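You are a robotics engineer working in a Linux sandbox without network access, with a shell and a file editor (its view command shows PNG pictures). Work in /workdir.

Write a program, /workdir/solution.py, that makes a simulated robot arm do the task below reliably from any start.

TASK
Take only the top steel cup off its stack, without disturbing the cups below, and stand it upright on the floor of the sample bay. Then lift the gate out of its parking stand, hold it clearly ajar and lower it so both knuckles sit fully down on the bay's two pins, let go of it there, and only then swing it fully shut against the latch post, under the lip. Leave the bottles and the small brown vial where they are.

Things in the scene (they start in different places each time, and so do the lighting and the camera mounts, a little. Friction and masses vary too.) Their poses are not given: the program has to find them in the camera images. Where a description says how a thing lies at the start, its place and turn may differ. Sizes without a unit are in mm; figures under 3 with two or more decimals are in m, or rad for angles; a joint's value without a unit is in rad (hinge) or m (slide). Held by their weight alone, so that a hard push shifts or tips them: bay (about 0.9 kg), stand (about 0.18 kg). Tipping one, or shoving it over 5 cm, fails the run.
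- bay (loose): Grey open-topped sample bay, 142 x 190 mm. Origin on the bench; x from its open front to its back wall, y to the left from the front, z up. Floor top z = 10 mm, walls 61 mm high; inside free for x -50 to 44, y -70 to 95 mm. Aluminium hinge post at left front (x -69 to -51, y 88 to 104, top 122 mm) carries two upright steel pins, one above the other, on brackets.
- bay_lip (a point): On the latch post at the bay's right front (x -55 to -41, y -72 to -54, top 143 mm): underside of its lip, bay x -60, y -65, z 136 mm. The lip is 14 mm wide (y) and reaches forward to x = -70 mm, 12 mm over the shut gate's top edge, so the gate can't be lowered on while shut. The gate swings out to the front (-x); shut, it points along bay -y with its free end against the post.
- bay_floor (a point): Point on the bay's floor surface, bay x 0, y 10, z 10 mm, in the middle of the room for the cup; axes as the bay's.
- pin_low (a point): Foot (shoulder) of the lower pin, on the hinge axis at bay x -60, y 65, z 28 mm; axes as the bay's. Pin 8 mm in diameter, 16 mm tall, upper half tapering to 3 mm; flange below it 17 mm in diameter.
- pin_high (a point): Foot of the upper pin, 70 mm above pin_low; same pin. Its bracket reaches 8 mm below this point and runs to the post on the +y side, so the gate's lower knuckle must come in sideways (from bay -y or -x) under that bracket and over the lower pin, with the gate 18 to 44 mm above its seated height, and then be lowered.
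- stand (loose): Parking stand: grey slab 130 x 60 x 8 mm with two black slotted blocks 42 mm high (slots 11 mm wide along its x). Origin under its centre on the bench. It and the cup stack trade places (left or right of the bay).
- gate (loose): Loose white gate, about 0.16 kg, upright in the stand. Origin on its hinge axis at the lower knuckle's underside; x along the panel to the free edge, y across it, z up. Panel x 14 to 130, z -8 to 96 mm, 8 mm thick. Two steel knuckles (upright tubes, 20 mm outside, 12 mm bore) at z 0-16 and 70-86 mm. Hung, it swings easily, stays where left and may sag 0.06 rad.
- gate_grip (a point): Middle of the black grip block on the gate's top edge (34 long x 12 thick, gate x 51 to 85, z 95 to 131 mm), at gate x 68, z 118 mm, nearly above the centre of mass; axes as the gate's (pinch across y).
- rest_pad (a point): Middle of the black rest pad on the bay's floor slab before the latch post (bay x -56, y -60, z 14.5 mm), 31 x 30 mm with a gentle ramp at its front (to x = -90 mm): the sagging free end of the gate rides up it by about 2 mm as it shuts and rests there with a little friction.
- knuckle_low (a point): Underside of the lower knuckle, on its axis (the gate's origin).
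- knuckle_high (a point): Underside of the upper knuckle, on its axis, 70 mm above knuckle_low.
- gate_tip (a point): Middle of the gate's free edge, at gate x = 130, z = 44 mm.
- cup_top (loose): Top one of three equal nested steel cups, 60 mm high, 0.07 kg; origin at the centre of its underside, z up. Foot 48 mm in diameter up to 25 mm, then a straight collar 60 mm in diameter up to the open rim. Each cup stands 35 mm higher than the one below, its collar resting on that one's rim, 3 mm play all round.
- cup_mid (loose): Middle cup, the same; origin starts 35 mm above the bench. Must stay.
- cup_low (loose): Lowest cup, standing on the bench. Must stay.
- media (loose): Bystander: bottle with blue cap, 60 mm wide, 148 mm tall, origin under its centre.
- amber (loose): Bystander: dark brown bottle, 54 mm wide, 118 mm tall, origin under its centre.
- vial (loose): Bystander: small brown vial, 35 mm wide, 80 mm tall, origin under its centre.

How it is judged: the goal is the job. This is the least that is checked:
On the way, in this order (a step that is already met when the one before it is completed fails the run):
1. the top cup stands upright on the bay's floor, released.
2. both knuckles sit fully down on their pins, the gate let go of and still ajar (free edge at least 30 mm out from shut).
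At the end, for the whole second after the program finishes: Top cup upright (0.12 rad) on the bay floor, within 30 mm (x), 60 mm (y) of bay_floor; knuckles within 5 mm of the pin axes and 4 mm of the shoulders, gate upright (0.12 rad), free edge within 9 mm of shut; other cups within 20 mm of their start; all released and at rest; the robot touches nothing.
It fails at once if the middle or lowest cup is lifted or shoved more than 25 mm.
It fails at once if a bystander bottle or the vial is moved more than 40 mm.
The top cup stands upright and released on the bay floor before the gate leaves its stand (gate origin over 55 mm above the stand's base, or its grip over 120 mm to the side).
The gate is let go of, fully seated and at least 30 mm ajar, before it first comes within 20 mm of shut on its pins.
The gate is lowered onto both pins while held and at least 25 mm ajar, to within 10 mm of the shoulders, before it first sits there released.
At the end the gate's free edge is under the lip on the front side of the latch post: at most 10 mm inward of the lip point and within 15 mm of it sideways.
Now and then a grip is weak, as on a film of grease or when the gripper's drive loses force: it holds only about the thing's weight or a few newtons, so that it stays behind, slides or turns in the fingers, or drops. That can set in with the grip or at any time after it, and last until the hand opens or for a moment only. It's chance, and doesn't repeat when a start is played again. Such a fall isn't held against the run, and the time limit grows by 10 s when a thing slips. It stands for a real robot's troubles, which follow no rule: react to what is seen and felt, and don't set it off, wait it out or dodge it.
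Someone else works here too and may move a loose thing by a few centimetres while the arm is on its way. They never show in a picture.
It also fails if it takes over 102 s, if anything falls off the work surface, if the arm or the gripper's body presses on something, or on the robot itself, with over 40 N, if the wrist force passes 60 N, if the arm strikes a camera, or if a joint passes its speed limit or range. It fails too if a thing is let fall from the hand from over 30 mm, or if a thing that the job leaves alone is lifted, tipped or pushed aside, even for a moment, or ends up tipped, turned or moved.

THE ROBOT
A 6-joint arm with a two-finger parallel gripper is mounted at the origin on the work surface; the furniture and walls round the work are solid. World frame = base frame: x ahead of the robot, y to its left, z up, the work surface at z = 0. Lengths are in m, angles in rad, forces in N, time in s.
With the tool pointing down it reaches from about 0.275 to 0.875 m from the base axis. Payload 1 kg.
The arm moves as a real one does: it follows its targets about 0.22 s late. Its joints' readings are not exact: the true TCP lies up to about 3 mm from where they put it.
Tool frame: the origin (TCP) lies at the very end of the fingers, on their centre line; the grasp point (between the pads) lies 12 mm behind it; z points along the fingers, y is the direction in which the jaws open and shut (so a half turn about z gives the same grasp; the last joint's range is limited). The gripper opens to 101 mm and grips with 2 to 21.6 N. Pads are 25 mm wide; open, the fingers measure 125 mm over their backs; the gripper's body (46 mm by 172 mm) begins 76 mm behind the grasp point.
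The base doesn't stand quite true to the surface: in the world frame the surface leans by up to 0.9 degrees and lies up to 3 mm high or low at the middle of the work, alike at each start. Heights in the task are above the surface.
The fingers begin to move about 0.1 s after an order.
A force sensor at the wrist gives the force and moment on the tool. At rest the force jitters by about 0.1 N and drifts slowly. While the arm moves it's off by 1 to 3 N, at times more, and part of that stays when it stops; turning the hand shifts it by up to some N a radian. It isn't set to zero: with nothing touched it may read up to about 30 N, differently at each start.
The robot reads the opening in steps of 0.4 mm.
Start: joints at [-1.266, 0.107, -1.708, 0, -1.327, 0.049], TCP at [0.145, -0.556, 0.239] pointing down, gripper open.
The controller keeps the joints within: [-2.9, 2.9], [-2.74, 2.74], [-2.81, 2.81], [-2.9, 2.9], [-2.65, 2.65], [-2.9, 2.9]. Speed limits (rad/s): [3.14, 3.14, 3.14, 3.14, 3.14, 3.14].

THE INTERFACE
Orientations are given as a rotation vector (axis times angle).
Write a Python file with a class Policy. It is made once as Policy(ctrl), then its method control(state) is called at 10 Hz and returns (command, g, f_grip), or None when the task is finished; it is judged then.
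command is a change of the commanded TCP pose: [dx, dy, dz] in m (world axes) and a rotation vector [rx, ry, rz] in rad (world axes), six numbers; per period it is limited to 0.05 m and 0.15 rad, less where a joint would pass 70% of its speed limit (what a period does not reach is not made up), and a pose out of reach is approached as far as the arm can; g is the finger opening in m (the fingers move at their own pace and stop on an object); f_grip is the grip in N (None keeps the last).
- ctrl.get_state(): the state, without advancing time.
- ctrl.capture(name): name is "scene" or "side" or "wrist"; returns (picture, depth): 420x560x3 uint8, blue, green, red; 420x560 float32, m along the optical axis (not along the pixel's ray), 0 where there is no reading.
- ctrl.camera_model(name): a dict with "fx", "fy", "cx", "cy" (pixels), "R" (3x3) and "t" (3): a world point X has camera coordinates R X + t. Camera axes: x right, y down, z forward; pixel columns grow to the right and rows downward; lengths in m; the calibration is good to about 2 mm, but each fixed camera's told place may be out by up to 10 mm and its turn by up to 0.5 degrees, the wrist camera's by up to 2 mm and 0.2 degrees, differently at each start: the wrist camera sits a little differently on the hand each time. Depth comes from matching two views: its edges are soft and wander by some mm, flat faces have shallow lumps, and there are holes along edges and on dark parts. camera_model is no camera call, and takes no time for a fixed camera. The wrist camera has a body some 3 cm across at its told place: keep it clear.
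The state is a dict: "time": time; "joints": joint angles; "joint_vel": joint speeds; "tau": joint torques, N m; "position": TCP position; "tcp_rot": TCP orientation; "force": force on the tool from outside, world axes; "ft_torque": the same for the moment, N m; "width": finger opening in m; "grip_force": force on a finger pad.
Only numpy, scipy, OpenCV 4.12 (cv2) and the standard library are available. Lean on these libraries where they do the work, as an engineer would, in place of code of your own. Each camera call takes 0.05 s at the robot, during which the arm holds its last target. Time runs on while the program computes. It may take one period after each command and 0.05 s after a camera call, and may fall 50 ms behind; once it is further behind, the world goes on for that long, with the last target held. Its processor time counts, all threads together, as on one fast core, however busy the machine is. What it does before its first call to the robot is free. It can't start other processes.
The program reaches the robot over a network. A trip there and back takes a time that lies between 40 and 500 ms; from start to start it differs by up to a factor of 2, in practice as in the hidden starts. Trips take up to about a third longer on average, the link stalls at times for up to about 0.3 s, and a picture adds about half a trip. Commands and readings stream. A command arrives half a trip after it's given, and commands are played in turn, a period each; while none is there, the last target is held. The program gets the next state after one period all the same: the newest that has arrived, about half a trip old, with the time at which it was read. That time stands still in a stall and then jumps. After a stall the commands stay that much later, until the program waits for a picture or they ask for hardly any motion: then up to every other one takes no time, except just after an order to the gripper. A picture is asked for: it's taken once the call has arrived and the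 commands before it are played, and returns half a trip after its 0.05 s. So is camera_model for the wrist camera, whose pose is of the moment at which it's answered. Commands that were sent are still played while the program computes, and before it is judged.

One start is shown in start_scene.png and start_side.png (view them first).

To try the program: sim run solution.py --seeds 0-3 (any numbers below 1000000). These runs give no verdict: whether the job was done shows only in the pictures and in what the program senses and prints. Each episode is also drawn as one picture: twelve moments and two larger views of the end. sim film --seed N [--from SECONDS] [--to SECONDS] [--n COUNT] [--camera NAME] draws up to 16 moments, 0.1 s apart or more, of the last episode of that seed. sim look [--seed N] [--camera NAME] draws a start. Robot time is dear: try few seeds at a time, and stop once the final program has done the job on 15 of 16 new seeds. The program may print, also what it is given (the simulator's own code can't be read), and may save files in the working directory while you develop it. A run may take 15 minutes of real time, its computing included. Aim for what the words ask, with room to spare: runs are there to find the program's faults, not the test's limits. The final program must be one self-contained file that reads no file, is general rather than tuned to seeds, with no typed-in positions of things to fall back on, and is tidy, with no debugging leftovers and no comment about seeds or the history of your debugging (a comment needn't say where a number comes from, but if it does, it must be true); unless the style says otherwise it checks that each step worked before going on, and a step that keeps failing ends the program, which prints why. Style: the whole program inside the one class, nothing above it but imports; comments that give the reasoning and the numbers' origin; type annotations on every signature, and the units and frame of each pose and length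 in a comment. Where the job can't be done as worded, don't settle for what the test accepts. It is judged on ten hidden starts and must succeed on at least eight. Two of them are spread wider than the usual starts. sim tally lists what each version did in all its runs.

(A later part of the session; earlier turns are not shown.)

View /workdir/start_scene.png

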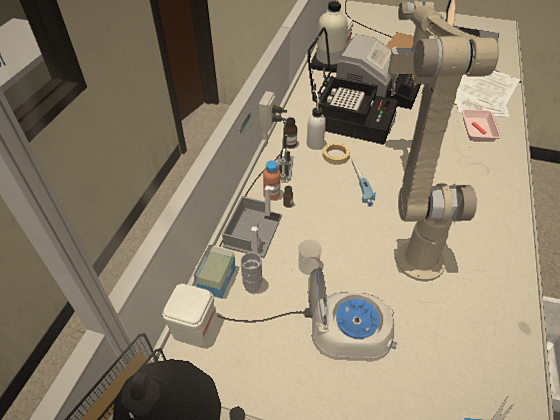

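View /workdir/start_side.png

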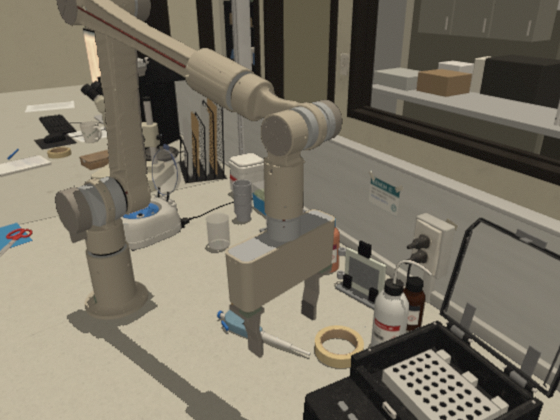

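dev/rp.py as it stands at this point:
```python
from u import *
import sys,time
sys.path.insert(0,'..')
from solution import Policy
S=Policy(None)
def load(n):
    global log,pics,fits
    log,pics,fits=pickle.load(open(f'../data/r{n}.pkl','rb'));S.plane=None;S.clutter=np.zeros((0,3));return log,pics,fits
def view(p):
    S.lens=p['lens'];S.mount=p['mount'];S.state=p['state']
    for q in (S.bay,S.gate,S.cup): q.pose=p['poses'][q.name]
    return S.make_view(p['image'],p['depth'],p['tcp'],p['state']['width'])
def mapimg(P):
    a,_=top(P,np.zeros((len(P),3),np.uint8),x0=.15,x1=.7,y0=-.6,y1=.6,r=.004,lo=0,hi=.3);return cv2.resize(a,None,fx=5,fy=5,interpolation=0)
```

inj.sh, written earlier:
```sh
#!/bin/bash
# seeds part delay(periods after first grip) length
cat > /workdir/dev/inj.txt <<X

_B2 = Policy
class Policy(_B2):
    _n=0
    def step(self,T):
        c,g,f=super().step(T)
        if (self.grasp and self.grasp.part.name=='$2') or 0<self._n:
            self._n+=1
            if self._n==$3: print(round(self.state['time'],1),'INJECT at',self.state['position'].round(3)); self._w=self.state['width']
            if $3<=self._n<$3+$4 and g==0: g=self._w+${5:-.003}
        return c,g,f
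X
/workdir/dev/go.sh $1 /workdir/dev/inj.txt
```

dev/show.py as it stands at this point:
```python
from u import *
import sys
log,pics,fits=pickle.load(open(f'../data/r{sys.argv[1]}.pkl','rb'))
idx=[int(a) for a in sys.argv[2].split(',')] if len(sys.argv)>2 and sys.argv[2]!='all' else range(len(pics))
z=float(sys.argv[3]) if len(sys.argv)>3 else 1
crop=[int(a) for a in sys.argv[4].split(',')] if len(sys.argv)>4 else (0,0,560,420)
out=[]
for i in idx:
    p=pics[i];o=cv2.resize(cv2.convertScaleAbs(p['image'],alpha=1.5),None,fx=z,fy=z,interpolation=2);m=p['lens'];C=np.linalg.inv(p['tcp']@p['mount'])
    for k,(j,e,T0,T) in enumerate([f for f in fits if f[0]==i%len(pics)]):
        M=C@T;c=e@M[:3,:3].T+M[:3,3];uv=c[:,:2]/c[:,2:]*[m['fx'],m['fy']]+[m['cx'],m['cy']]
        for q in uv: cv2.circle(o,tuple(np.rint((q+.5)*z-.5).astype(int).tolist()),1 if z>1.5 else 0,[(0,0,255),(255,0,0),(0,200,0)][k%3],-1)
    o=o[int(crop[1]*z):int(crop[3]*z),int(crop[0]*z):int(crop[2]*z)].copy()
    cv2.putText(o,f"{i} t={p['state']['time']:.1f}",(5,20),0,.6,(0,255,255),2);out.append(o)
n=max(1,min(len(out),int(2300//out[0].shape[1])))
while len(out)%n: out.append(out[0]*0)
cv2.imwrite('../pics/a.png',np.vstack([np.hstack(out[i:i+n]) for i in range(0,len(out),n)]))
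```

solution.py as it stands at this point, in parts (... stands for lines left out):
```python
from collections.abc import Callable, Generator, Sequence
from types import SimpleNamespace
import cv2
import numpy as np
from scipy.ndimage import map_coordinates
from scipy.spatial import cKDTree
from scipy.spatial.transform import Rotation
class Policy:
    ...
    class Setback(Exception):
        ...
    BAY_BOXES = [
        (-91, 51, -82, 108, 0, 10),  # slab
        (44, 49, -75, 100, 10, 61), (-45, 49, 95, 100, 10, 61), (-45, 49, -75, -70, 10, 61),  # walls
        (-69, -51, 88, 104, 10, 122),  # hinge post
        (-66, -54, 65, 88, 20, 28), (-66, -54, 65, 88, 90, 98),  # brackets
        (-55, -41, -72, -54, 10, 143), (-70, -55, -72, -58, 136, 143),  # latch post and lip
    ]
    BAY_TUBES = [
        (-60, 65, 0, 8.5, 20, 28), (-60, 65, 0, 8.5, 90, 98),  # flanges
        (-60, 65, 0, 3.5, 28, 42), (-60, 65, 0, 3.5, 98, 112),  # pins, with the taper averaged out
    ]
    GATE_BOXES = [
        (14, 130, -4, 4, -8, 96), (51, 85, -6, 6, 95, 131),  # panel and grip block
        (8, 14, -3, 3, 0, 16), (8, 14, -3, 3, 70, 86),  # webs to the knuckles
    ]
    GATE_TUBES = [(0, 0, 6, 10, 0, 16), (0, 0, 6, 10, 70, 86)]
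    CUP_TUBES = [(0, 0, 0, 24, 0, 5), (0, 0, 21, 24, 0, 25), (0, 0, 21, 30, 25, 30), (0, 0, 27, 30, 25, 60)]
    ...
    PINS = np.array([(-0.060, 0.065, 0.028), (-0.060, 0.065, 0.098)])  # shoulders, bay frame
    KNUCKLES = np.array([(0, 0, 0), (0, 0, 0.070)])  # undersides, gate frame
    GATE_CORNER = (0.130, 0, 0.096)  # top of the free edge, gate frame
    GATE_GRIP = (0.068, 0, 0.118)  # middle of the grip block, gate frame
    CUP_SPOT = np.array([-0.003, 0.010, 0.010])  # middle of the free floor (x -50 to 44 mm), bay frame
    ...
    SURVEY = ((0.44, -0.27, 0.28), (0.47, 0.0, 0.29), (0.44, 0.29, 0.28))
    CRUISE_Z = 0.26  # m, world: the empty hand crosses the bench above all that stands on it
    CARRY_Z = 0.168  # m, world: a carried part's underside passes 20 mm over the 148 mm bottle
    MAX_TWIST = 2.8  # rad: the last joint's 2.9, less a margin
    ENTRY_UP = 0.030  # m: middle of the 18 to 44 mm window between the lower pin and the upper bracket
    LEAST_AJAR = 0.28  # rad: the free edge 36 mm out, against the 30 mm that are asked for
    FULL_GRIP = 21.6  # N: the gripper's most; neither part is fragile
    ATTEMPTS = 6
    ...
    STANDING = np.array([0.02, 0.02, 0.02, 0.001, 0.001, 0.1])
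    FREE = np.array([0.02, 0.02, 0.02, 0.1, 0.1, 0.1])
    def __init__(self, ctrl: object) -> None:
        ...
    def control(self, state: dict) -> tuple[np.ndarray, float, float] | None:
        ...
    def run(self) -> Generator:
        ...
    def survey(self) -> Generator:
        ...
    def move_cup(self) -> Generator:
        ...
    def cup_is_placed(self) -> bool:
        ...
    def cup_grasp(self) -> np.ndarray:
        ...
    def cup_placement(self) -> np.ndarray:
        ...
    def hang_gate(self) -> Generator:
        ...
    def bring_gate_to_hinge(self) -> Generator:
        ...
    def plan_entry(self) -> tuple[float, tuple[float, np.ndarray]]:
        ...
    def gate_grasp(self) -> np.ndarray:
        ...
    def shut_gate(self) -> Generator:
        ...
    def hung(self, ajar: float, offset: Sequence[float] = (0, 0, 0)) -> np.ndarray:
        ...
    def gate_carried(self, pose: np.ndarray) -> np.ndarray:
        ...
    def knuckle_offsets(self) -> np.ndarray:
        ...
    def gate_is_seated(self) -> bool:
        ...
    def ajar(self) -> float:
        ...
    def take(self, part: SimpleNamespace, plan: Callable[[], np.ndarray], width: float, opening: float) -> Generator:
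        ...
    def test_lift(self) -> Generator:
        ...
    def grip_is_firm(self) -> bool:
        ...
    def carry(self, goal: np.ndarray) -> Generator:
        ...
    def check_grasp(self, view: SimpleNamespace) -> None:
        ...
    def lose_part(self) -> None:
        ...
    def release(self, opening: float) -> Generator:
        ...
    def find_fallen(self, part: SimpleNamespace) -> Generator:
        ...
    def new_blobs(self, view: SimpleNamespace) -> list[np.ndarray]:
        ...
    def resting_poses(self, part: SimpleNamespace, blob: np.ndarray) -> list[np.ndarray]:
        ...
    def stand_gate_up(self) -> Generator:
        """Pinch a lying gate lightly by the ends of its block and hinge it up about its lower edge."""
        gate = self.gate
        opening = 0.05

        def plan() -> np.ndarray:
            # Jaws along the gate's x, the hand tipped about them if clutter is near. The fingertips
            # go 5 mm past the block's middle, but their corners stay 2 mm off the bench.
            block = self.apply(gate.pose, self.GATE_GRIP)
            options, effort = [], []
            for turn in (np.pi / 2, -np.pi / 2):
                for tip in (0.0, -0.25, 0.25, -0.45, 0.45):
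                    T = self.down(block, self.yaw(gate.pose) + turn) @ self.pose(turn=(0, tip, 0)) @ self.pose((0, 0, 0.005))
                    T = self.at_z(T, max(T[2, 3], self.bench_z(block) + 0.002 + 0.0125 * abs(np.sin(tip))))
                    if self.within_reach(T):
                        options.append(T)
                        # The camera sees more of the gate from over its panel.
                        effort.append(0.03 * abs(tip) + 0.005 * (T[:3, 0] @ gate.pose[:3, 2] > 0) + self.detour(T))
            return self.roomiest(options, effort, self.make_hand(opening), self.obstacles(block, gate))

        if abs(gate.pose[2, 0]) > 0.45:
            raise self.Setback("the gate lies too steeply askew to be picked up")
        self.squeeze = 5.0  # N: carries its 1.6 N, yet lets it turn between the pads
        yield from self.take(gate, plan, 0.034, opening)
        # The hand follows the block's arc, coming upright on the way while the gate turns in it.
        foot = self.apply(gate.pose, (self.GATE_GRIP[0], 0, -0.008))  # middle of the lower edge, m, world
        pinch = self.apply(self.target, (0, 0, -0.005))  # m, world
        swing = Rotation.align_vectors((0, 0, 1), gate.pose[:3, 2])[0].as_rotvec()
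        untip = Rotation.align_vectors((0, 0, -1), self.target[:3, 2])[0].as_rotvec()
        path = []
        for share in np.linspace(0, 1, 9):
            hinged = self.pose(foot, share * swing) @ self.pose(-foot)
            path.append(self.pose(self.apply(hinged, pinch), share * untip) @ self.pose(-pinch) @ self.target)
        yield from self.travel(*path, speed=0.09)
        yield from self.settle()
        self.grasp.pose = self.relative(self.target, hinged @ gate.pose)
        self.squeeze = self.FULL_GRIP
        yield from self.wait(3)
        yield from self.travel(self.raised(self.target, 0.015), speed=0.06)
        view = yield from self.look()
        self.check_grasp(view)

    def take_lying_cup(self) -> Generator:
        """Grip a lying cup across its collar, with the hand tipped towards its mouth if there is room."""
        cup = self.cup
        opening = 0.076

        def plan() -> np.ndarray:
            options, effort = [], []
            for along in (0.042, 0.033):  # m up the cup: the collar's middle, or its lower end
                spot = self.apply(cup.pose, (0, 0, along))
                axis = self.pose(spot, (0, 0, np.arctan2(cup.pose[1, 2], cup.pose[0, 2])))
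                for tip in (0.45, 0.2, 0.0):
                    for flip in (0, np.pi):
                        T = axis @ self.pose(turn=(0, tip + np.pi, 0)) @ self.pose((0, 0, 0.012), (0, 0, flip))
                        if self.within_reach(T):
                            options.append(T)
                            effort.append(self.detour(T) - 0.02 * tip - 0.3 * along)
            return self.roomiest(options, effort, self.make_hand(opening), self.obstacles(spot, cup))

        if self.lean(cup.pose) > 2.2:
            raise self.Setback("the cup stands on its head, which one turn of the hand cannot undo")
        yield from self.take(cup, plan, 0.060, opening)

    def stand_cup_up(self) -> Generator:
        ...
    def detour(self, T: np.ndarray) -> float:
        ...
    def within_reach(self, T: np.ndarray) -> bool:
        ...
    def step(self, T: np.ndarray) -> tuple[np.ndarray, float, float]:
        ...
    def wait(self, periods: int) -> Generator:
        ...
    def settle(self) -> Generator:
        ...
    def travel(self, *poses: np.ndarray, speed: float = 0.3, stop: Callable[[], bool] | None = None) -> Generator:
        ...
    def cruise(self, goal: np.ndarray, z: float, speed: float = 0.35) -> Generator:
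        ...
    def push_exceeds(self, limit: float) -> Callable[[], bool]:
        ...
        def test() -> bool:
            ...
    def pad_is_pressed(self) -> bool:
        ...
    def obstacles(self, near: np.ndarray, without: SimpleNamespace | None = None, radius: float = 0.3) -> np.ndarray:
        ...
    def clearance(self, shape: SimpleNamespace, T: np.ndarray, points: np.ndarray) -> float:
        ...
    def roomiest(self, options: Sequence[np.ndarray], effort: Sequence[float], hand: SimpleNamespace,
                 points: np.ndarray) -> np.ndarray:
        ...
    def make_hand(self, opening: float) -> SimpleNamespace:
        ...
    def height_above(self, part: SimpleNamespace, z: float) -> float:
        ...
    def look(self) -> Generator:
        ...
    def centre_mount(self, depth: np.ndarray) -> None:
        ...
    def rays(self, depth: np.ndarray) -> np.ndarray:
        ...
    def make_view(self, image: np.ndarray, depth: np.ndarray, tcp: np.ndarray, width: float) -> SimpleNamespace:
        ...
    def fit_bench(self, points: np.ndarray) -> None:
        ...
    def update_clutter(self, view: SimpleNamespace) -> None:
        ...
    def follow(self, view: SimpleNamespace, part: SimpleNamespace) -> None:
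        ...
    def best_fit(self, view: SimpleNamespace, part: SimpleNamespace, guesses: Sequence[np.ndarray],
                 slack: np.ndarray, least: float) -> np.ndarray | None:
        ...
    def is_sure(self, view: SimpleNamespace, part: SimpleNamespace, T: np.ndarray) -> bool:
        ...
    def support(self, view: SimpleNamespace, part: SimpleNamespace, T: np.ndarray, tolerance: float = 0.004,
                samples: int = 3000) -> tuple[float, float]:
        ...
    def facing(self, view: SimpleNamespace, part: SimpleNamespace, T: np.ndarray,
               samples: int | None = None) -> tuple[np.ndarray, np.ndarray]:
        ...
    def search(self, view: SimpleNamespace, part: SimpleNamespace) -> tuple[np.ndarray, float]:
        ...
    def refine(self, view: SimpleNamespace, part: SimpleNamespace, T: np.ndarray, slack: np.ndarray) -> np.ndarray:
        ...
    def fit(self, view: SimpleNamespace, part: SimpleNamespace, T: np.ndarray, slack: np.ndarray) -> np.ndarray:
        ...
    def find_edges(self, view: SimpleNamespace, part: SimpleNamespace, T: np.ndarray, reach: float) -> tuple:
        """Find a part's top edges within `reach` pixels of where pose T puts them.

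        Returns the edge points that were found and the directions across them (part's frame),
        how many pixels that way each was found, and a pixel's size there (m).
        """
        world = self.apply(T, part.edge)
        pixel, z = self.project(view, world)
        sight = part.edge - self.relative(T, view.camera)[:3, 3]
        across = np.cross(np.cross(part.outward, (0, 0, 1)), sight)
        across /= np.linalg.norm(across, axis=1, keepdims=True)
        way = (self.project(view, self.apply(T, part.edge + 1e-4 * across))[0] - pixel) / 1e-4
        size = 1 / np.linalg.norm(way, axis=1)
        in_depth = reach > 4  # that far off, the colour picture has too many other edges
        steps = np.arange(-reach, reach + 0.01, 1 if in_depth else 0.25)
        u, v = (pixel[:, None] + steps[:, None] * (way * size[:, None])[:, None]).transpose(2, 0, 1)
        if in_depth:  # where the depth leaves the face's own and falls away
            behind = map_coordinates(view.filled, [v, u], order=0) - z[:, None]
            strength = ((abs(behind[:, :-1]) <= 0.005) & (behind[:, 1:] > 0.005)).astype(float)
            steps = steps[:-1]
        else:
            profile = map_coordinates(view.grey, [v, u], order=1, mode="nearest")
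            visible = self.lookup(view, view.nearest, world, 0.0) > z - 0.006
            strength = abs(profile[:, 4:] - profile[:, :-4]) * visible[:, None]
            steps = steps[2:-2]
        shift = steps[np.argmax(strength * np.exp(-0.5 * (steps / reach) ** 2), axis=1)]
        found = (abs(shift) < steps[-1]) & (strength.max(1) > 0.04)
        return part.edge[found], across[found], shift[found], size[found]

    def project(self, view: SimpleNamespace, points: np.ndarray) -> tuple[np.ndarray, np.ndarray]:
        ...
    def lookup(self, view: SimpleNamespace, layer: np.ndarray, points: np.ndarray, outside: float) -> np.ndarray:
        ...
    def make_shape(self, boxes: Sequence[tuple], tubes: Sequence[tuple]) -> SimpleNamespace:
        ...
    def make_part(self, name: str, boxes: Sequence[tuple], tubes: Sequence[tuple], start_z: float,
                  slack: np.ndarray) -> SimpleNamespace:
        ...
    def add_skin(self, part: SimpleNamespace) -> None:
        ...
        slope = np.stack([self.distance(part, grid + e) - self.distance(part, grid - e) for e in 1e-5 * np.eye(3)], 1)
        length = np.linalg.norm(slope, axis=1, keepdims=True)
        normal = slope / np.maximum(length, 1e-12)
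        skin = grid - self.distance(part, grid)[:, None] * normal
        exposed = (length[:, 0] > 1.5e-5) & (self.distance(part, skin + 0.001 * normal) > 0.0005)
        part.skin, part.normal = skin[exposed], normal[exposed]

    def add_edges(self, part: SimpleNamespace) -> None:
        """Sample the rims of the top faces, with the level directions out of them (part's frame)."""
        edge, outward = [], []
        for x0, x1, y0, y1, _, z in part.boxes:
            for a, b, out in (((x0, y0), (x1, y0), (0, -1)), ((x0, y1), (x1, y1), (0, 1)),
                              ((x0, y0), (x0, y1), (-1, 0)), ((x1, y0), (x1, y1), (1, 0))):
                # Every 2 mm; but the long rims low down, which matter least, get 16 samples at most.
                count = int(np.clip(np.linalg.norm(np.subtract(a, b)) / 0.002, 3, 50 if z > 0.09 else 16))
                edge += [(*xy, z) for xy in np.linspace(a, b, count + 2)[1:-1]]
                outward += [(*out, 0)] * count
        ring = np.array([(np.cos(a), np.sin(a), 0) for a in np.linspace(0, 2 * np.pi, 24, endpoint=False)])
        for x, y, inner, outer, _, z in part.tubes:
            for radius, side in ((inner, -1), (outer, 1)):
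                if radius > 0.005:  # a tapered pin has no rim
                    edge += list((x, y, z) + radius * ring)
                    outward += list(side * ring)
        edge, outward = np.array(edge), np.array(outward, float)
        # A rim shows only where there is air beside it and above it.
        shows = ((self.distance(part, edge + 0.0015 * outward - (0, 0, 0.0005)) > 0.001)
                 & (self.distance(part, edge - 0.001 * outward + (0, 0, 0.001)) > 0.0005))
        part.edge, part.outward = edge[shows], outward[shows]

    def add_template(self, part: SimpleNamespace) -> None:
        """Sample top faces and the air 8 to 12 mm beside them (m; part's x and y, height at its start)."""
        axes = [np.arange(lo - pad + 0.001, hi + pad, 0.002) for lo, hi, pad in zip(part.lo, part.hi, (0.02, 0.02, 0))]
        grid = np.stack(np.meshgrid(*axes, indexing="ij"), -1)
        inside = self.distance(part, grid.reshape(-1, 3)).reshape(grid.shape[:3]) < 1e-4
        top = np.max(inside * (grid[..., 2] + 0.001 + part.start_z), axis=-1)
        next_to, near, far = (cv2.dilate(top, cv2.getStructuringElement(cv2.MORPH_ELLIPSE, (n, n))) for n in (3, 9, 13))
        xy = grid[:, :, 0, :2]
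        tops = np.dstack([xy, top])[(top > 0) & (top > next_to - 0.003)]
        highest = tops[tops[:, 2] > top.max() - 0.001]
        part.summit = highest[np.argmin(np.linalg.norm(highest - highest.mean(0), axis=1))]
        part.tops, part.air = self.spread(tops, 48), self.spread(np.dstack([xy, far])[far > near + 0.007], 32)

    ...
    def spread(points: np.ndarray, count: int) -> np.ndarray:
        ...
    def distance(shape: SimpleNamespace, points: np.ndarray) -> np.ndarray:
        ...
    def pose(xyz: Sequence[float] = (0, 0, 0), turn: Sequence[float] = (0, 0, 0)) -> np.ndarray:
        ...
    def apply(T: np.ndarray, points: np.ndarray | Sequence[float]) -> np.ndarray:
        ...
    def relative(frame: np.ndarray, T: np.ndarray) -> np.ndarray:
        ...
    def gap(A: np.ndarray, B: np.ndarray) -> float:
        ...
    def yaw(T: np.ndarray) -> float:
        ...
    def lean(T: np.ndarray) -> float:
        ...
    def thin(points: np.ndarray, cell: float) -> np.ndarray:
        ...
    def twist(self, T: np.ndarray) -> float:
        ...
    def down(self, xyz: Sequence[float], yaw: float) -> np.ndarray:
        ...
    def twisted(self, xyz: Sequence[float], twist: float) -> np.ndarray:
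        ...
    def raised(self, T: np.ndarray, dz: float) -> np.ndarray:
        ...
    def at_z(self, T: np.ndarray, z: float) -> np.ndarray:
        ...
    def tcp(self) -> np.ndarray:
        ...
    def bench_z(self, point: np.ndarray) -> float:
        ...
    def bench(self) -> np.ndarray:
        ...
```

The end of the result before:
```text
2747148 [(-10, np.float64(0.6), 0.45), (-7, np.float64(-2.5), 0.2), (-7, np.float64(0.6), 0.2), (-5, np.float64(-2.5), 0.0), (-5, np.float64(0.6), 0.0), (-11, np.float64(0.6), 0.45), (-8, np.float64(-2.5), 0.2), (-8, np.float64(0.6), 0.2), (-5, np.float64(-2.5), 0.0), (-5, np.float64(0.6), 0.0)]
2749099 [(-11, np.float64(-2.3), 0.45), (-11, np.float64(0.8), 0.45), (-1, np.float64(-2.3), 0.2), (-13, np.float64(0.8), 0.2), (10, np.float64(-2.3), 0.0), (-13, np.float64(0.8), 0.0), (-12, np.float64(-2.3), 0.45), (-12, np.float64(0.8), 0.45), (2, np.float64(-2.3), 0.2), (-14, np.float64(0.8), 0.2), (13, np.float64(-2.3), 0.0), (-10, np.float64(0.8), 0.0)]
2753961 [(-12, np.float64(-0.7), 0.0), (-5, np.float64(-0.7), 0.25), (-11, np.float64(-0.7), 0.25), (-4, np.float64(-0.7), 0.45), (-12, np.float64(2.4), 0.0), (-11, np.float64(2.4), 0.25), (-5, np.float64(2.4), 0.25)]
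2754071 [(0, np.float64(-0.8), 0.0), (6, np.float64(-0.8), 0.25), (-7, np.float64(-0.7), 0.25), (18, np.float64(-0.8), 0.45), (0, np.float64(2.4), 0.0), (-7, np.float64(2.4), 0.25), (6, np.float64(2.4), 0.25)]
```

```bash
cd /workdir; python3 - <<'E'
s=open('solution.py').read()
def rep(a,b,n=1):
    global s
    assert s.count(a)==n,(a,s.count(a)); s=s.replace(a,b)
rep('''        self.squeeze = 5.0  # N: carries''','''        if not self.has_room(plan):
            yield from self.drag_clear(gate, (0.068, 0, 0.055), 0.004, self.GATE_GRIP)
        self.squeeze = 5.0  # N: carries''')
rep('''        yield from self.take(cup, plan, 0.060, opening)
''','''        if not self.has_room(plan):
            yield from self.drag_clear(cup, (0, 0, 0.036), 0.030, (0, 0, 0.036))
        yield from self.take(cup, plan, 0.060, opening)

    def has_room(self, plan: Callable[[], np.ndarray]) -> bool:
        """Whether plan() finds a grasp."""
        try:
            plan()
        except self.Setback:
            return False
        return True

    def drag_clear(self, part: SimpleNamespace, middle: Sequence[float], radius: float, handle: Sequence[float]) -> Generator:
        """Draw a hemmed-in part 60 mm along the bench under the closed fingertips, then start afresh.

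        The fingertips press `radius` m above the point `middle`; the way is chosen to leave most
        room round the point `handle`, where the part is to be gripped (both m, part's frame).
        """
        press = self.apply(part.pose, middle) + (0, 0, radius)  # m, world
        points = self.obstacles(press, part)
        points = points[points[:, 2] > 0.008]
        ways = [0.06 * np.array([np.cos(a), np.sin(a), 0]) for a in np.linspace(0, 2 * np.pi, 16, endpoint=False)]
        ways = [way for way in ways if all(self.clearance(part, self.pose(s * way) @ part.pose, points) > 0.005 for s in (0.5, 1))]
        if not ways:
            raise self.Setback(f"the {part.name} is hemmed in on all sides")
        tall = cKDTree(points[points[:, 2] > 0.03, :2])
        way = ways[int(np.argmax(tall.query((self.apply(part.pose, handle) + ways)[:, :2])[0]))]
        options = [self.twisted(press, twist) for twist in np.linspace(-2.4, 2.4, 17)]
        along = np.vstack([points - s * way for s in (0, 0.5, 1)])
        start = self.roomiest(options, [self.detour(T) for T in options], self.make_hand(0.0), along)
        self.opening = 0.0
        yield from self.cruise(self.raised(start, 0.03), self.CRUISE_Z)
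        yield from self.settle()
        # The arm gave about 0.5 mm a newton when it pushed, so 3 mm too deep presses with some 6 N.
        start = self.raised(start, -0.003)
        yield from self.travel(start, speed=0.04, stop=self.push_exceeds(10.0))
        yield from self.wait(3)
        yield from self.travel(self.pose(way) @ self.target, speed=0.05)
        yield from self.travel(self.raised(self.target, 0.04), speed=0.1)
        part.pose = None
        raise self.Setback(f"the {part.name} lay too close to other things, and was dragged clear")
''')
open('solution.py','w').write(s)
E
dev/inj.sh 14,15 cup 32 4; dev/inj.sh 16,17 gate 42 4
```

```text
seed 14: ran (72.86 s, 9.72 s of it while the program computed)
  peaks (forces smoothed over 0.04 s; joint_speed as a share of its limit): {'wrist_N': 1.42, 'joint_speed': 0.37}
  printed:
    16.8 INJECT at [0.452 0.251 0.205]
    17.8 s, move_cup: the cup slipped out of the hand
    29.7 s, move_cup: cannot find the cup
    40.0 s, move_cup: cannot find the cup
    50.2 s, move_cup: cannot find the cup
    60.6 s, move_cup: cannot find the cup
    71.0 s, move_cup: cannot find the cup
    Giving up: move_cup failed 6 times, for the reasons above.
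    log 2774828
seed 15: ran (70.04 s, 9.47 s of it while the program computed)
  peaks (forces smoothed over 0.04 s; joint_speed as a share of its limit): {'wrist_N': 1.33, 'joint_speed': 0.36}
  printed:
    17.0 INJECT at [0.476 0.234 0.205]
    17.8 s, move_cup: the cup slipped out of the hand
    29.3 s, move_cup: cannot find the cup
    39.3 s, move_cup: cannot find the cup
    49.0 s, move_cup: cannot find the cup
    58.5 s, move_cup: cannot find the cup
    68.2 s, move_cup: cannot find the cup
    Giving up: move_cup failed 6 times, for the reasons above.
    log 2773993
seed 14 drawn, picture: /workdir/pics/film_29_14.png
seed 15 drawn, picture: /workdir/pics/film_29_15.png
2 run
seed 16: ran (42.79 s, 2.22 s of it while the program computed)
  peaks (forces smoothed over 0.04 s; joint_speed as a share of its limit): {'wrist_N': 2.34, 'joint_speed': 0.45}; upsets: ['bay was moved 20 mm at 16.8 s']
  printed:
    37.7 INJECT at [ 0.454 -0.011  0.277]
    38.6 s, hang_gate: the gate slipped out of the hand
    40.9 s, hang_gate: the gate is hemmed in on all sides
    40.9 s, hang_gate: the gate is hemmed in on all sides
    40.9 s, hang_gate: the gate is hemmed in on all sides
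    40.9 s, hang_gate: the gate is hemmed in on all sides
    40.9 s, hang_gate: the gate is hemmed in on all sides
    Giving up: hang_gate failed 6 times, for the reasons above.
    end: cup [-10.3  10.1   9.1] knuckles [[-59.9, -42.9, -17.8], [-121.1, -8.9, -88.2]] out 140.8 bay [0.581 0.014] -0.04
    log 2779619
seed 17: ran (80.46 s, 3.38 s of it while the program computed)
  peaks (forces smoothed over 0.04 s; joint_speed as a share of its limit): {'wrist_N': 6.18, 'joint_speed': 0.51}
  printed:
    40.1 INJECT at [0.444 0.022 0.277]
    40.9 s, hang_gate: the gate slipped out of the hand
    Done: the cup is in the bay and the gate is hung and shut.
    end: cup [-4.6  7.6  9.3] knuckles [[1.2, 1.4, -0.4], [0.1, -1.3, -0.5]] out 2.0 bay [ 0.564 -0.025] -0.18
    log 2783415
seed 16 drawn, picture: /workdir/pics/film_31_16.png
seed 17 drawn, picture: /workdir/pics/film_31_17.png
2 run
```

```bash
cd /workdir/dev; tail -n 32 ../data/r2783415.txt | cut -c1-220
for a in "2774828 6,7,8,9" "2773993 6,7,8,9" "2783415 15,16,17,18" "2783415 19,20,21,22"; do python3 show.py $a 1; cp ../pics/a.png "../pics/t_${a// /_}.png"; done; python3 -c "
import cv2,numpy as np,glob
cv2.imwrite('../pics/a.png',np.vstack([cv2.imread(f) for f in sorted(glob.glob('../pics/t_*,*.png'))]))"; rm ../pics/t_*
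```

View /workdir/pics/a.png

```text
36.9 [12] held gate sup [0.57 0.93] shift [ 0.4 -0.2 -0. ] lean 0.003  w 12.0 pad 21.6
37.4 [12] entry (0.55, (0.55, array([-0.03,  0.  ,  0.03]))) 0.03 0.03
40.9 [13] best_fit gate 45 None
43.2 [14] search gate 0.33 [ 0.632 -0.263  0.016] 2.3
43.2 [14] best_fit gate 175 (array([ 0.45 , -0.004,  0.011]), array([-0.74,  0.67,  0.  ]), array([0.91, 0.99]))
43.2 [14] room 18.9 twist -0.82 wall 0.6551
43.2 [14] room 18.9 twist -0.82 wall 0.6551
43.2 [14] room 18.9 twist -0.82 wall 0.6551
46.4 [15] follow gate sup [0.9  0.97] shift [ 2.2  3.2 -1. ] lean 1.571  w 49.9 pad 0.0
46.4 [15] room 15.8 twist -0.83 wall 0.6551
48.2 [16] follow gate sup [0.74 0.91] shift [-3.9 -3.4 -0.2] lean 1.562  w 49.9 pad 0.0
48.2 [16] room 10.5 twist -0.97 wall 0.6551
49.5 [17] follow gate sup [0.75 0.95] shift [0.8 0.2 0.4] lean 1.568  w 49.9 pad 0.0
49.5 [17] room 13.3 twist -0.92 wall 0.6551
50.6 [18] follow gate sup [0.74 0.93] shift [-1.1 -1.  -0.2] lean 1.563  w 49.9 pad 0.0
50.6 [18] room 12.7 twist -0.94 wall 0.6551
57.5 [19] held gate sup [0.9  0.98] shift [ 9.7 -9.6 -8. ] lean 0.167  w 33.7 pad 21.59
58.1 [19] entry (0.33, (0.33, array([-0.03,  0.  ,  0.03]))) 0.028 0.03
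60.8 [20] held gate sup [0.84 0.95] shift [ 1.3 -0.9 -0. ] lean 0.01  w 33.7 pad 21.6
60.8 [20] follow bay sup [0.71 1.  ] shift [ 1.4  1.5 -0.3] lean 0.008  w 33.7 pad 21.6
60.8 [20] entry (0.55, (0.55, array([-0.03,  0.  ,  0.03]))) 0.03 0.03
63.4 [21] held gate sup [0.86 0.96] shift [-0. -0. -0.] lean 0.007 kn [[-29.8, -0.0, 30.2], [-29.9, -0.1, 30.2]] out 93.9 w 33.7 pad 21.6
63.4 [21] follow bay sup [0.65 0.99] shift [ 0.6  0.1 -0.3] lean 0.007  w 33.7 pad 21.6
65.0 [22] held gate sup [0.84 0.96] shift [-0.  0.  0.] lean 0.007 kn [[-0.1, 0.1, 30.1], [-0.1, 0.0, 30.1]] out 71.6 w 33.7 pad 21.6
65.0 [22] follow bay sup [0.7 1. ] shift [ 0.2 -0.6  0.3] lean 0.007  w 33.7 pad 21.6
67.2 [23] held gate sup [0.88 0.98] shift [-0.   0.1 -0.2] lean 0.006 kn [[0.0, 0.1, 0.3], [-0.0, 0.1, 0.3]] out 71.5 w 33.7 pad 21.59
67.2 [23] follow bay sup [0.68 1.  ] shift [ 0.3  0.1 -0.5] lean 0.006  w 33.7 pad 21.59
68.5 [24] follow gate sup [0.89 0.98] shift [ 1.6  1.7 -0.6] lean 0.057 kn [[1.2, 2.0, 0.1], [-0.6, -1.7, 0.0]] out 71.8 w 56.1 pad 0.0
74.8 [25] follow bay sup [0.47 1.  ] shift [-1.1  0.7  0.6] lean 0.007  w 56.1 pad 0.09
74.8 [25] follow gate sup [0.64 0.96] shift [-0.3  2.8  0.1] lean 0.048 kn [[0.5, 2.1, -0.1], [1.2, -1.4, -0.2]] out 2.1 w 56.1 pad 0.09
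79.0 [26] follow bay sup [0.67 1.  ] shift [-0.  -0.3  0.1] lean 0.006  w 56.1 pad 0.0
79.0 [26] follow gate sup [0.58 0.95] shift [ 0.5 -1.1 -0.1] lean 0.038 kn [[1.2, 1.4, -0.4], [0.1, -1.3, -0.5]] out 2.0 w 56.1 pad 0.0
```

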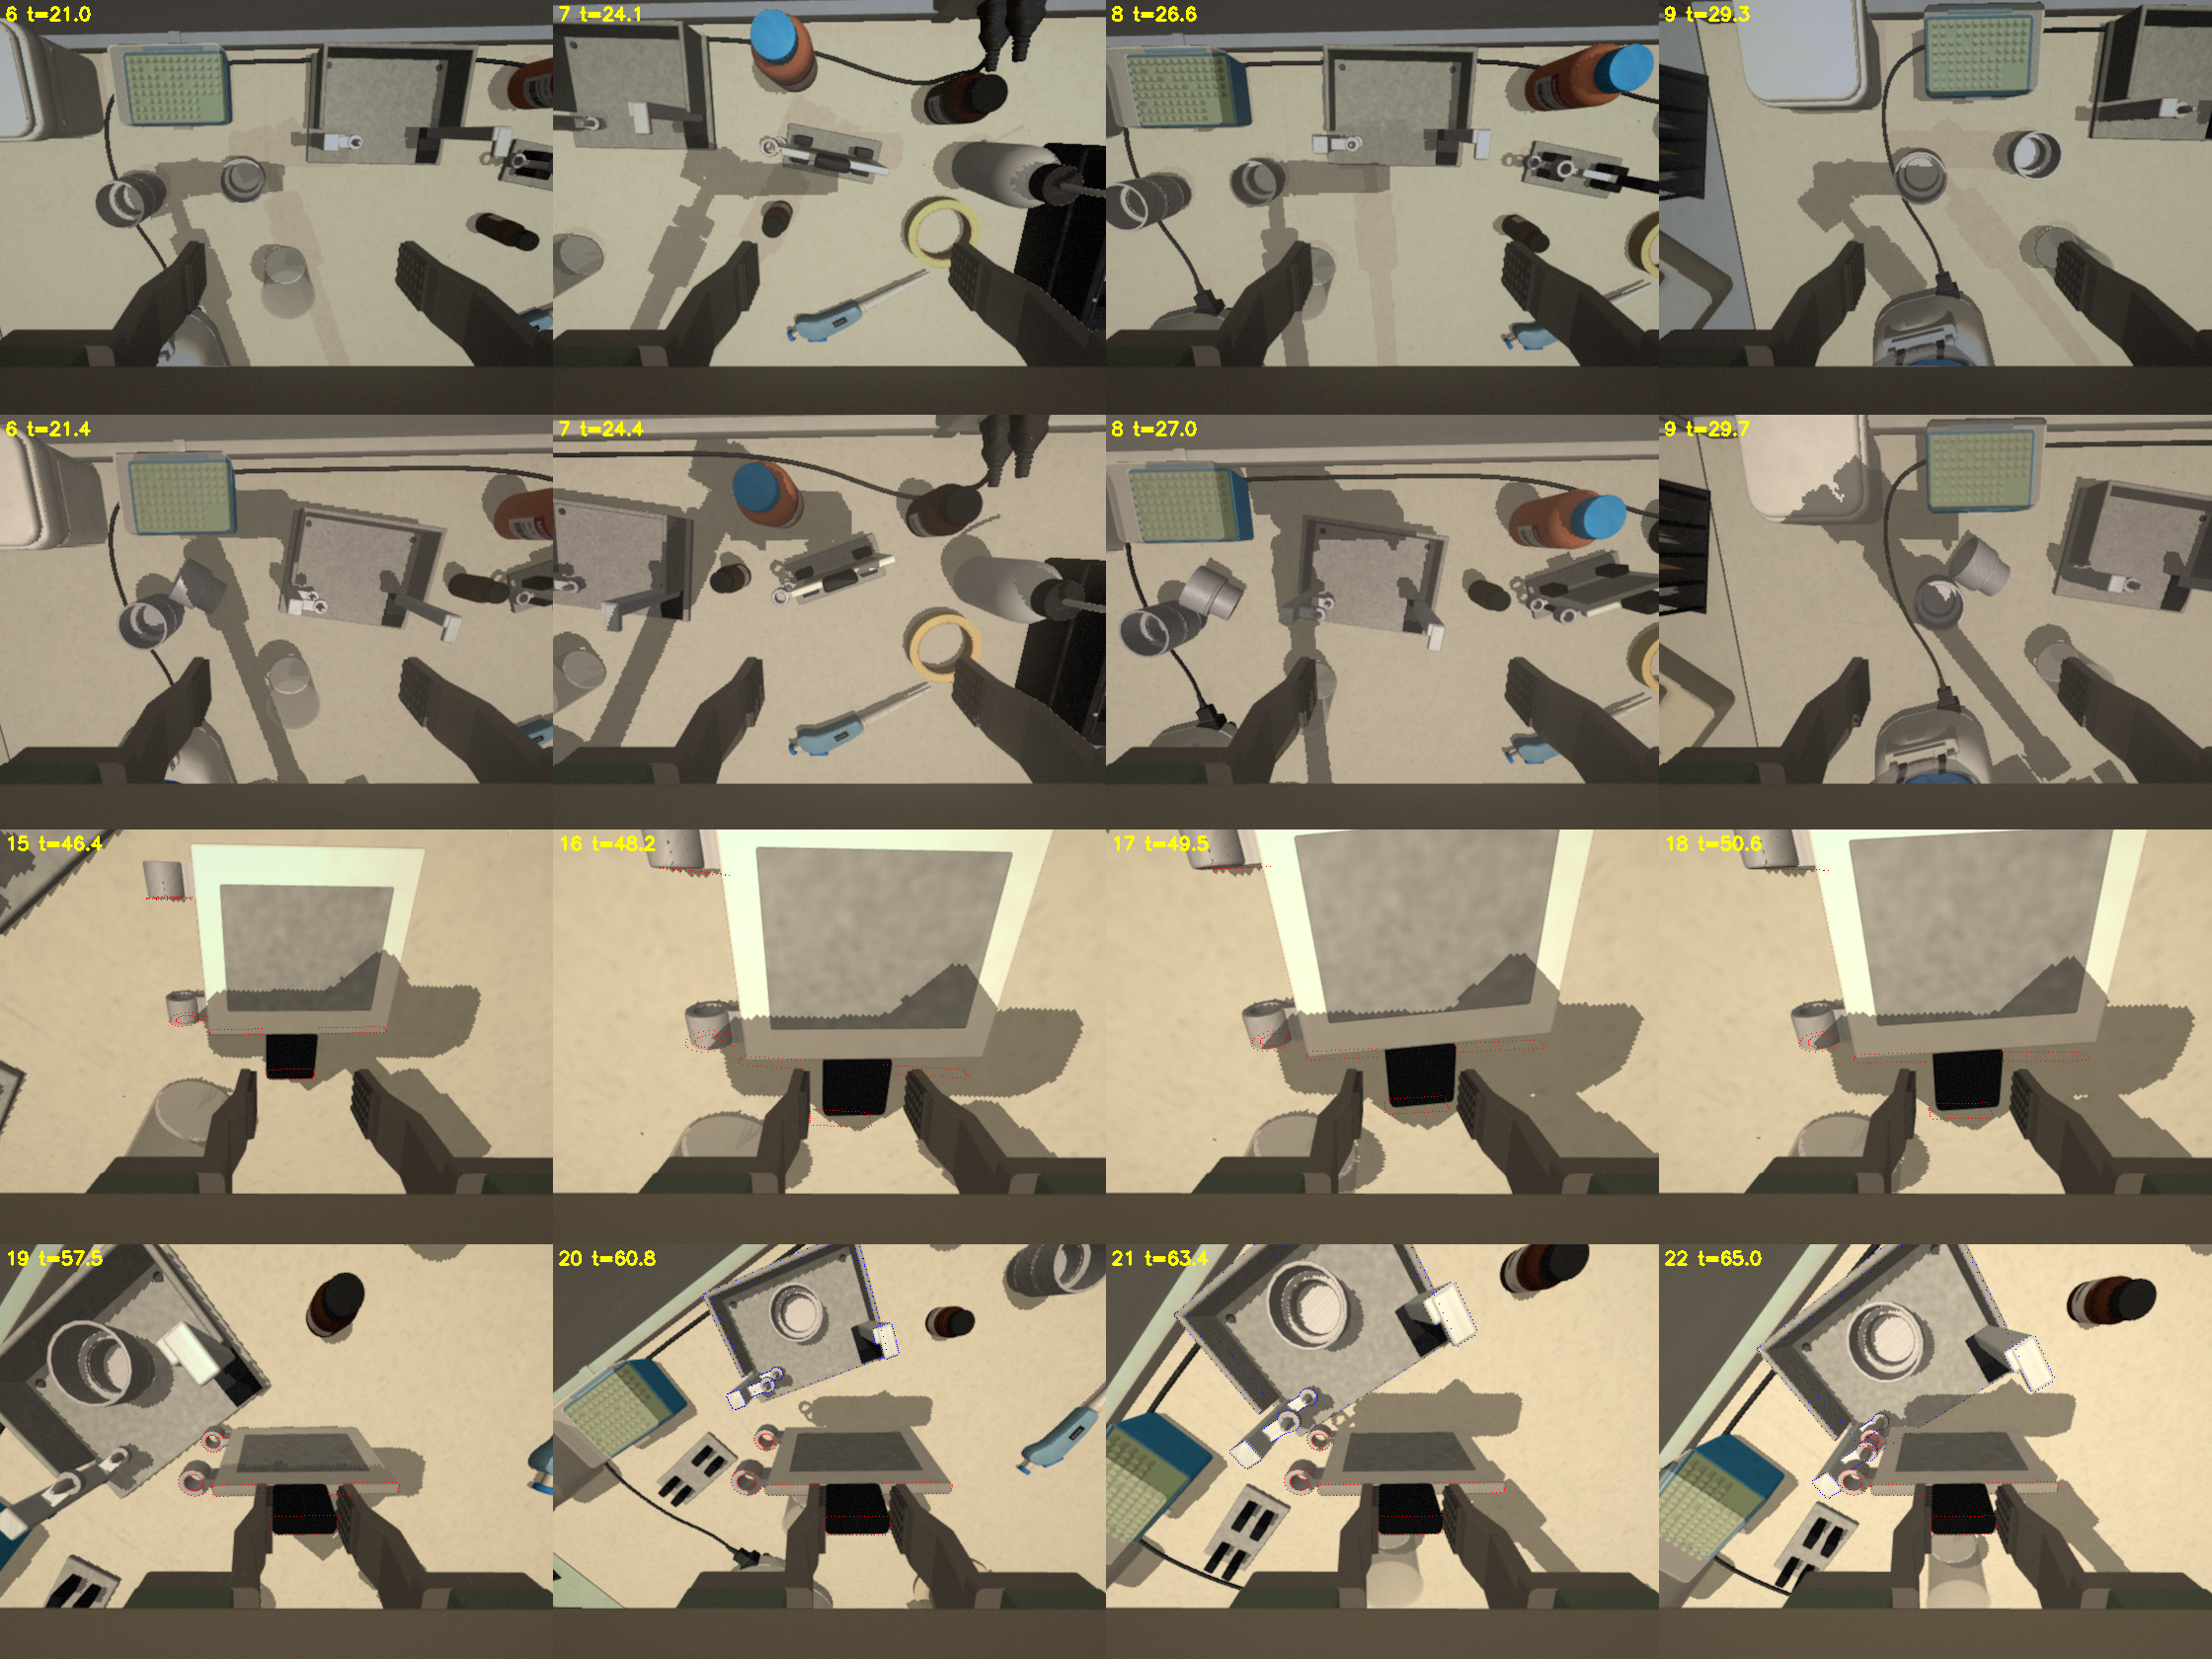

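```bash
cd /workdir; python3 - <<'E'
s=open('solution.py').read()
def rep(a,b,n=1):
    global s
    assert s.count(a)==n,(a,s.count(a)); s=s.replace(a,b)
def between(a,b,new):
    global s
    i=s.index(a);j=s.index(b,i);s=s[:i]+new+s[j:]
between('    def add_edges','    def add_template','''    def add_edges(self, part: SimpleNamespace) -> None:
        """Sample the rims of the faces that can be uppermost: points, ways out and faces' normals (part's frame)."""
        x, y, z = np.eye(3)
        rims = []
        for box in part.boxes:
            middle, half = (box[1::2] + box[::2]) / 2, (box[1::2] - box[::2]) / 2
            for face, side in ((z, y), (y, z), (-y, z)):
                for out, along in ((x, side), (-x, side), (side, x), (-side, x)):
                    # Every 2 mm; but the bay's long low rims, which matter least, get 16 samples at most.
                    count = int(np.clip(half @ along / 0.001, 3, 50 if box[5] > 0.09 else 16))
                    rims += [(middle + half * (face + out + s * along), out, face) for s in np.linspace(-1, 1, count + 2)[1:-1]]
        ring = [np.cos(a) * x + np.sin(a) * y for a in np.linspace(0, 2 * np.pi, 24, endpoint=False)]
        for cx, cy, inner, outer, _, top in part.tubes:
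            for radius, sign in ((inner, -1), (outer, 1)):
                if radius > 0.005:  # a tapered pin has no rim
                    rims += [((cx, cy, top) + radius * out, sign * out, z) for out in ring]
        edge, outward, face = np.transpose(rims, (1, 0, 2))
        # A rim shows only where there is air beside it and over it.
        shows = ((self.distance(part, edge + 0.0015 * outward - 0.0005 * face) > 0.001)
                 & (self.distance(part, edge - 0.001 * outward + 0.001 * face) > 0.0005))
        part.edge, part.outward, part.face = edge[shows], outward[shows], face[shows]

''')
rep('''        world = self.apply(T, part.edge)
        pixel, z = self.project(view, world)
        sight = part.edge - self.relative(T, view.camera)[:3, 3]
        across = np.cross(np.cross(part.outward, (0, 0, 1)), sight)
''','''        upper = part.face @ T[2, :3] > 0.5
        edge = part.edge[upper]
        world = self.apply(T, edge)
        pixel, z = self.project(view, world)
        sight = edge - self.relative(T, view.camera)[:3, 3]
        across = np.cross(np.cross(part.outward[upper], part.face[upper]), sight)
''')
rep("self.apply(T, part.edge + 1e-4 * across)","self.apply(T, edge + 1e-4 * across)")
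rep("return part.edge[found]","return edge[found]")
rep("Find a part's top edges within","Find the rims of a part's upper faces within")
open('solution.py','w').write(s)
w=open('dev/wrap.txt').read()
w=w.replace("part.edge, before, part.pose","part.edge[part.face@part.pose[2,:3]>.5], before, part.pose, part.name").replace("part.edge, r, r","part.edge[part.face@r[2,:3]>.5], r, r, part.name")
open('dev/wrap.txt','w').write(w)
E
sed -i 's/for k,(j,e,T0,T) in/for k,(j,e,T0,T,*_) in/' dev/show.py
cat > dev/a15.py <<'E'
from rp import *
for n,pick,idx in ((2774828,4,(6,7,8,9)),(2773993,4,(6,7,8,9)),(2747148,4,(6,)),(2749099,8,(10,))):
    log,pics,fits=load(n);S.wall_x=.653;S.grasp=None
    for i,p in enumerate(pics[:pick+1]): v=view(p);S.update_clutter(v)
    S.stack=S.cup.pose;S.background=S.obstacles(np.zeros(3),S.cup,np.inf)
    for i in idx:
        v=view(pics[i]);B=S.new_blobs(v);t=time.process_time()
        G=[T for b in B for T in S.resting_poses(S.cup,b)]
        T=S.best_fit(v,S.cup,G,S.FREE,.1) if G else None
        print(n,i,[(len(b),b.mean(0).round(3),b[:,2].max().round(3)) for b in B],None if T is None else (T[:3,3].round(3),T[:3,2].round(2),np.round(S.support(v,S.cup,T),2)),round(time.process_time()-t,2))
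log,pics,fits=load(2783415)
for i,e,T0,T in fits:
    if 14<=i<=18:
        v=view(pics[i]);R=S.refine(v,S.gate,T0,S.FREE);print(i,S.apply(R,S.GATE_GRIP),S.yaw(R),S.support(v,S.gate,R))
log,pics,fits=load(2779619);S.grasp=None
for i,p in enumerate(pics):
    v=view(p)
    if p['state']['grip_force']<1 : S.update_clutter(v)
S.gate.pose=fits[-1][3];pts=S.obstacles(S.gate.pose[:3,3],S.gate);pts=pts[pts[:,2]>.008]
print([round(1e3*S.clearance(S.gate,S.pose(s*.06*np.array([np.cos(a),np.sin(a),0]))@S.gate.pose,pts)) for a in np.linspace(0,2*np.pi,16,endpoint=False) for s in (.5,1)])
cv2.imwrite('../pics/a.png',np.vstack([mapimg(S.clutter),mapimg(pts)]))
E
cd dev; OMP_NUM_THREADS=1 python3 a15.py
```

View /workdir/pics/a.png

```text
2774828 6 [(3399, array([0.451, 0.274, 0.061]), np.float64(0.095)), (2325, array([0.61 , 0.37 , 0.086]), np.float64(0.141)), (919, array([0.316, 0.126, 0.055]), np.float64(0.092))] (array([0.62 , 0.388, 0.117]), array([-0.99,  0.04, -0.13]), array([0.24, 0.82])) 0.47
2774828 7 [(1212, array([ 0.63 , -0.077,  0.032]), np.float64(0.045))] None 0.31
2774828 8 [(2246, array([0.432, 0.303, 0.076]), np.float64(0.096)), (1913, array([0.475, 0.235, 0.052]), np.float64(0.067))] None 0.4
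2774828 9 [(3434, array([0.458, 0.269, 0.049]), np.float64(0.095))] None 0.29
2773993 6 [(4026, array([0.592, 0.37 , 0.071]), np.float64(0.141)), (2040, array([0.448, 0.323, 0.07 ]), np.float64(0.096)), (886, array([0.321, 0.127, 0.056]), np.float64(0.092))] None 0.38
2773993 7 [(801, array([0.618, 0.003, 0.042]), np.float64(0.061))] None 0.27
2773993 8 [(2259, array([0.446, 0.321, 0.075]), np.float64(0.097)), (1265, array([0.466, 0.185, 0.037]), np.float64(0.06))] None 0.34
2773993 9 [(1410, array([0.447, 0.318, 0.056]), np.float64(0.095)), (1201, array([0.472, 0.164, 0.035]), np.float64(0.06))] None 0.3
2747148 6 [(2282, array([0.611, 0.371, 0.089]), np.float64(0.141)), (1804, array([0.431, 0.305, 0.067]), np.float64(0.095)), (1701, array([0.499, 0.221, 0.053]), np.float64(0.067))] (array([0.482, 0.199, 0.023]), array([0.49, 0.85, 0.21]), array([0.42, 0.98])) 0.21
2749099 10 [(3673, array([0.593, 0.37 , 0.07 ]), np.float64(0.139)), (2037, array([0.448, 0.322, 0.071]), np.float64(0.096)), (1632, array([0.453, 0.244, 0.053]), np.float64(0.066))] (array([0.44 , 0.219, 0.024]), array([0.21, 0.96, 0.2 ]), array([0.43, 0.97])) 0.27
14 [0.3187 0.0285 0.0088] -2.34325658488589 (0.9067599067599068, 0.990748528174937)
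15 [0.3188 0.03   0.0062] -2.3286135449121503 (0.9402045633359559, 0.995850622406639)
16 [0.3206 0.0297 0.0074] -2.319738046317669 (0.8155186064924782, 0.9786245353159851)
17 [0.3204 0.0293 0.0072] -2.3353063876397875 (0.7810276679841898, 0.994)
18 [0.3204 0.0292 0.0073] -2.33320109201733 (0.8117088607594937, 0.9961315280464217)
[-2, -4, -3, -4, 0, -4, -4, -6, -5, -4, -4, -5, -2, -4, 0, -3, 4, -1, 5, -1, 0, -3, 0, -1, 5, -2, 3, -3, -1, -4, -3, -4]
```

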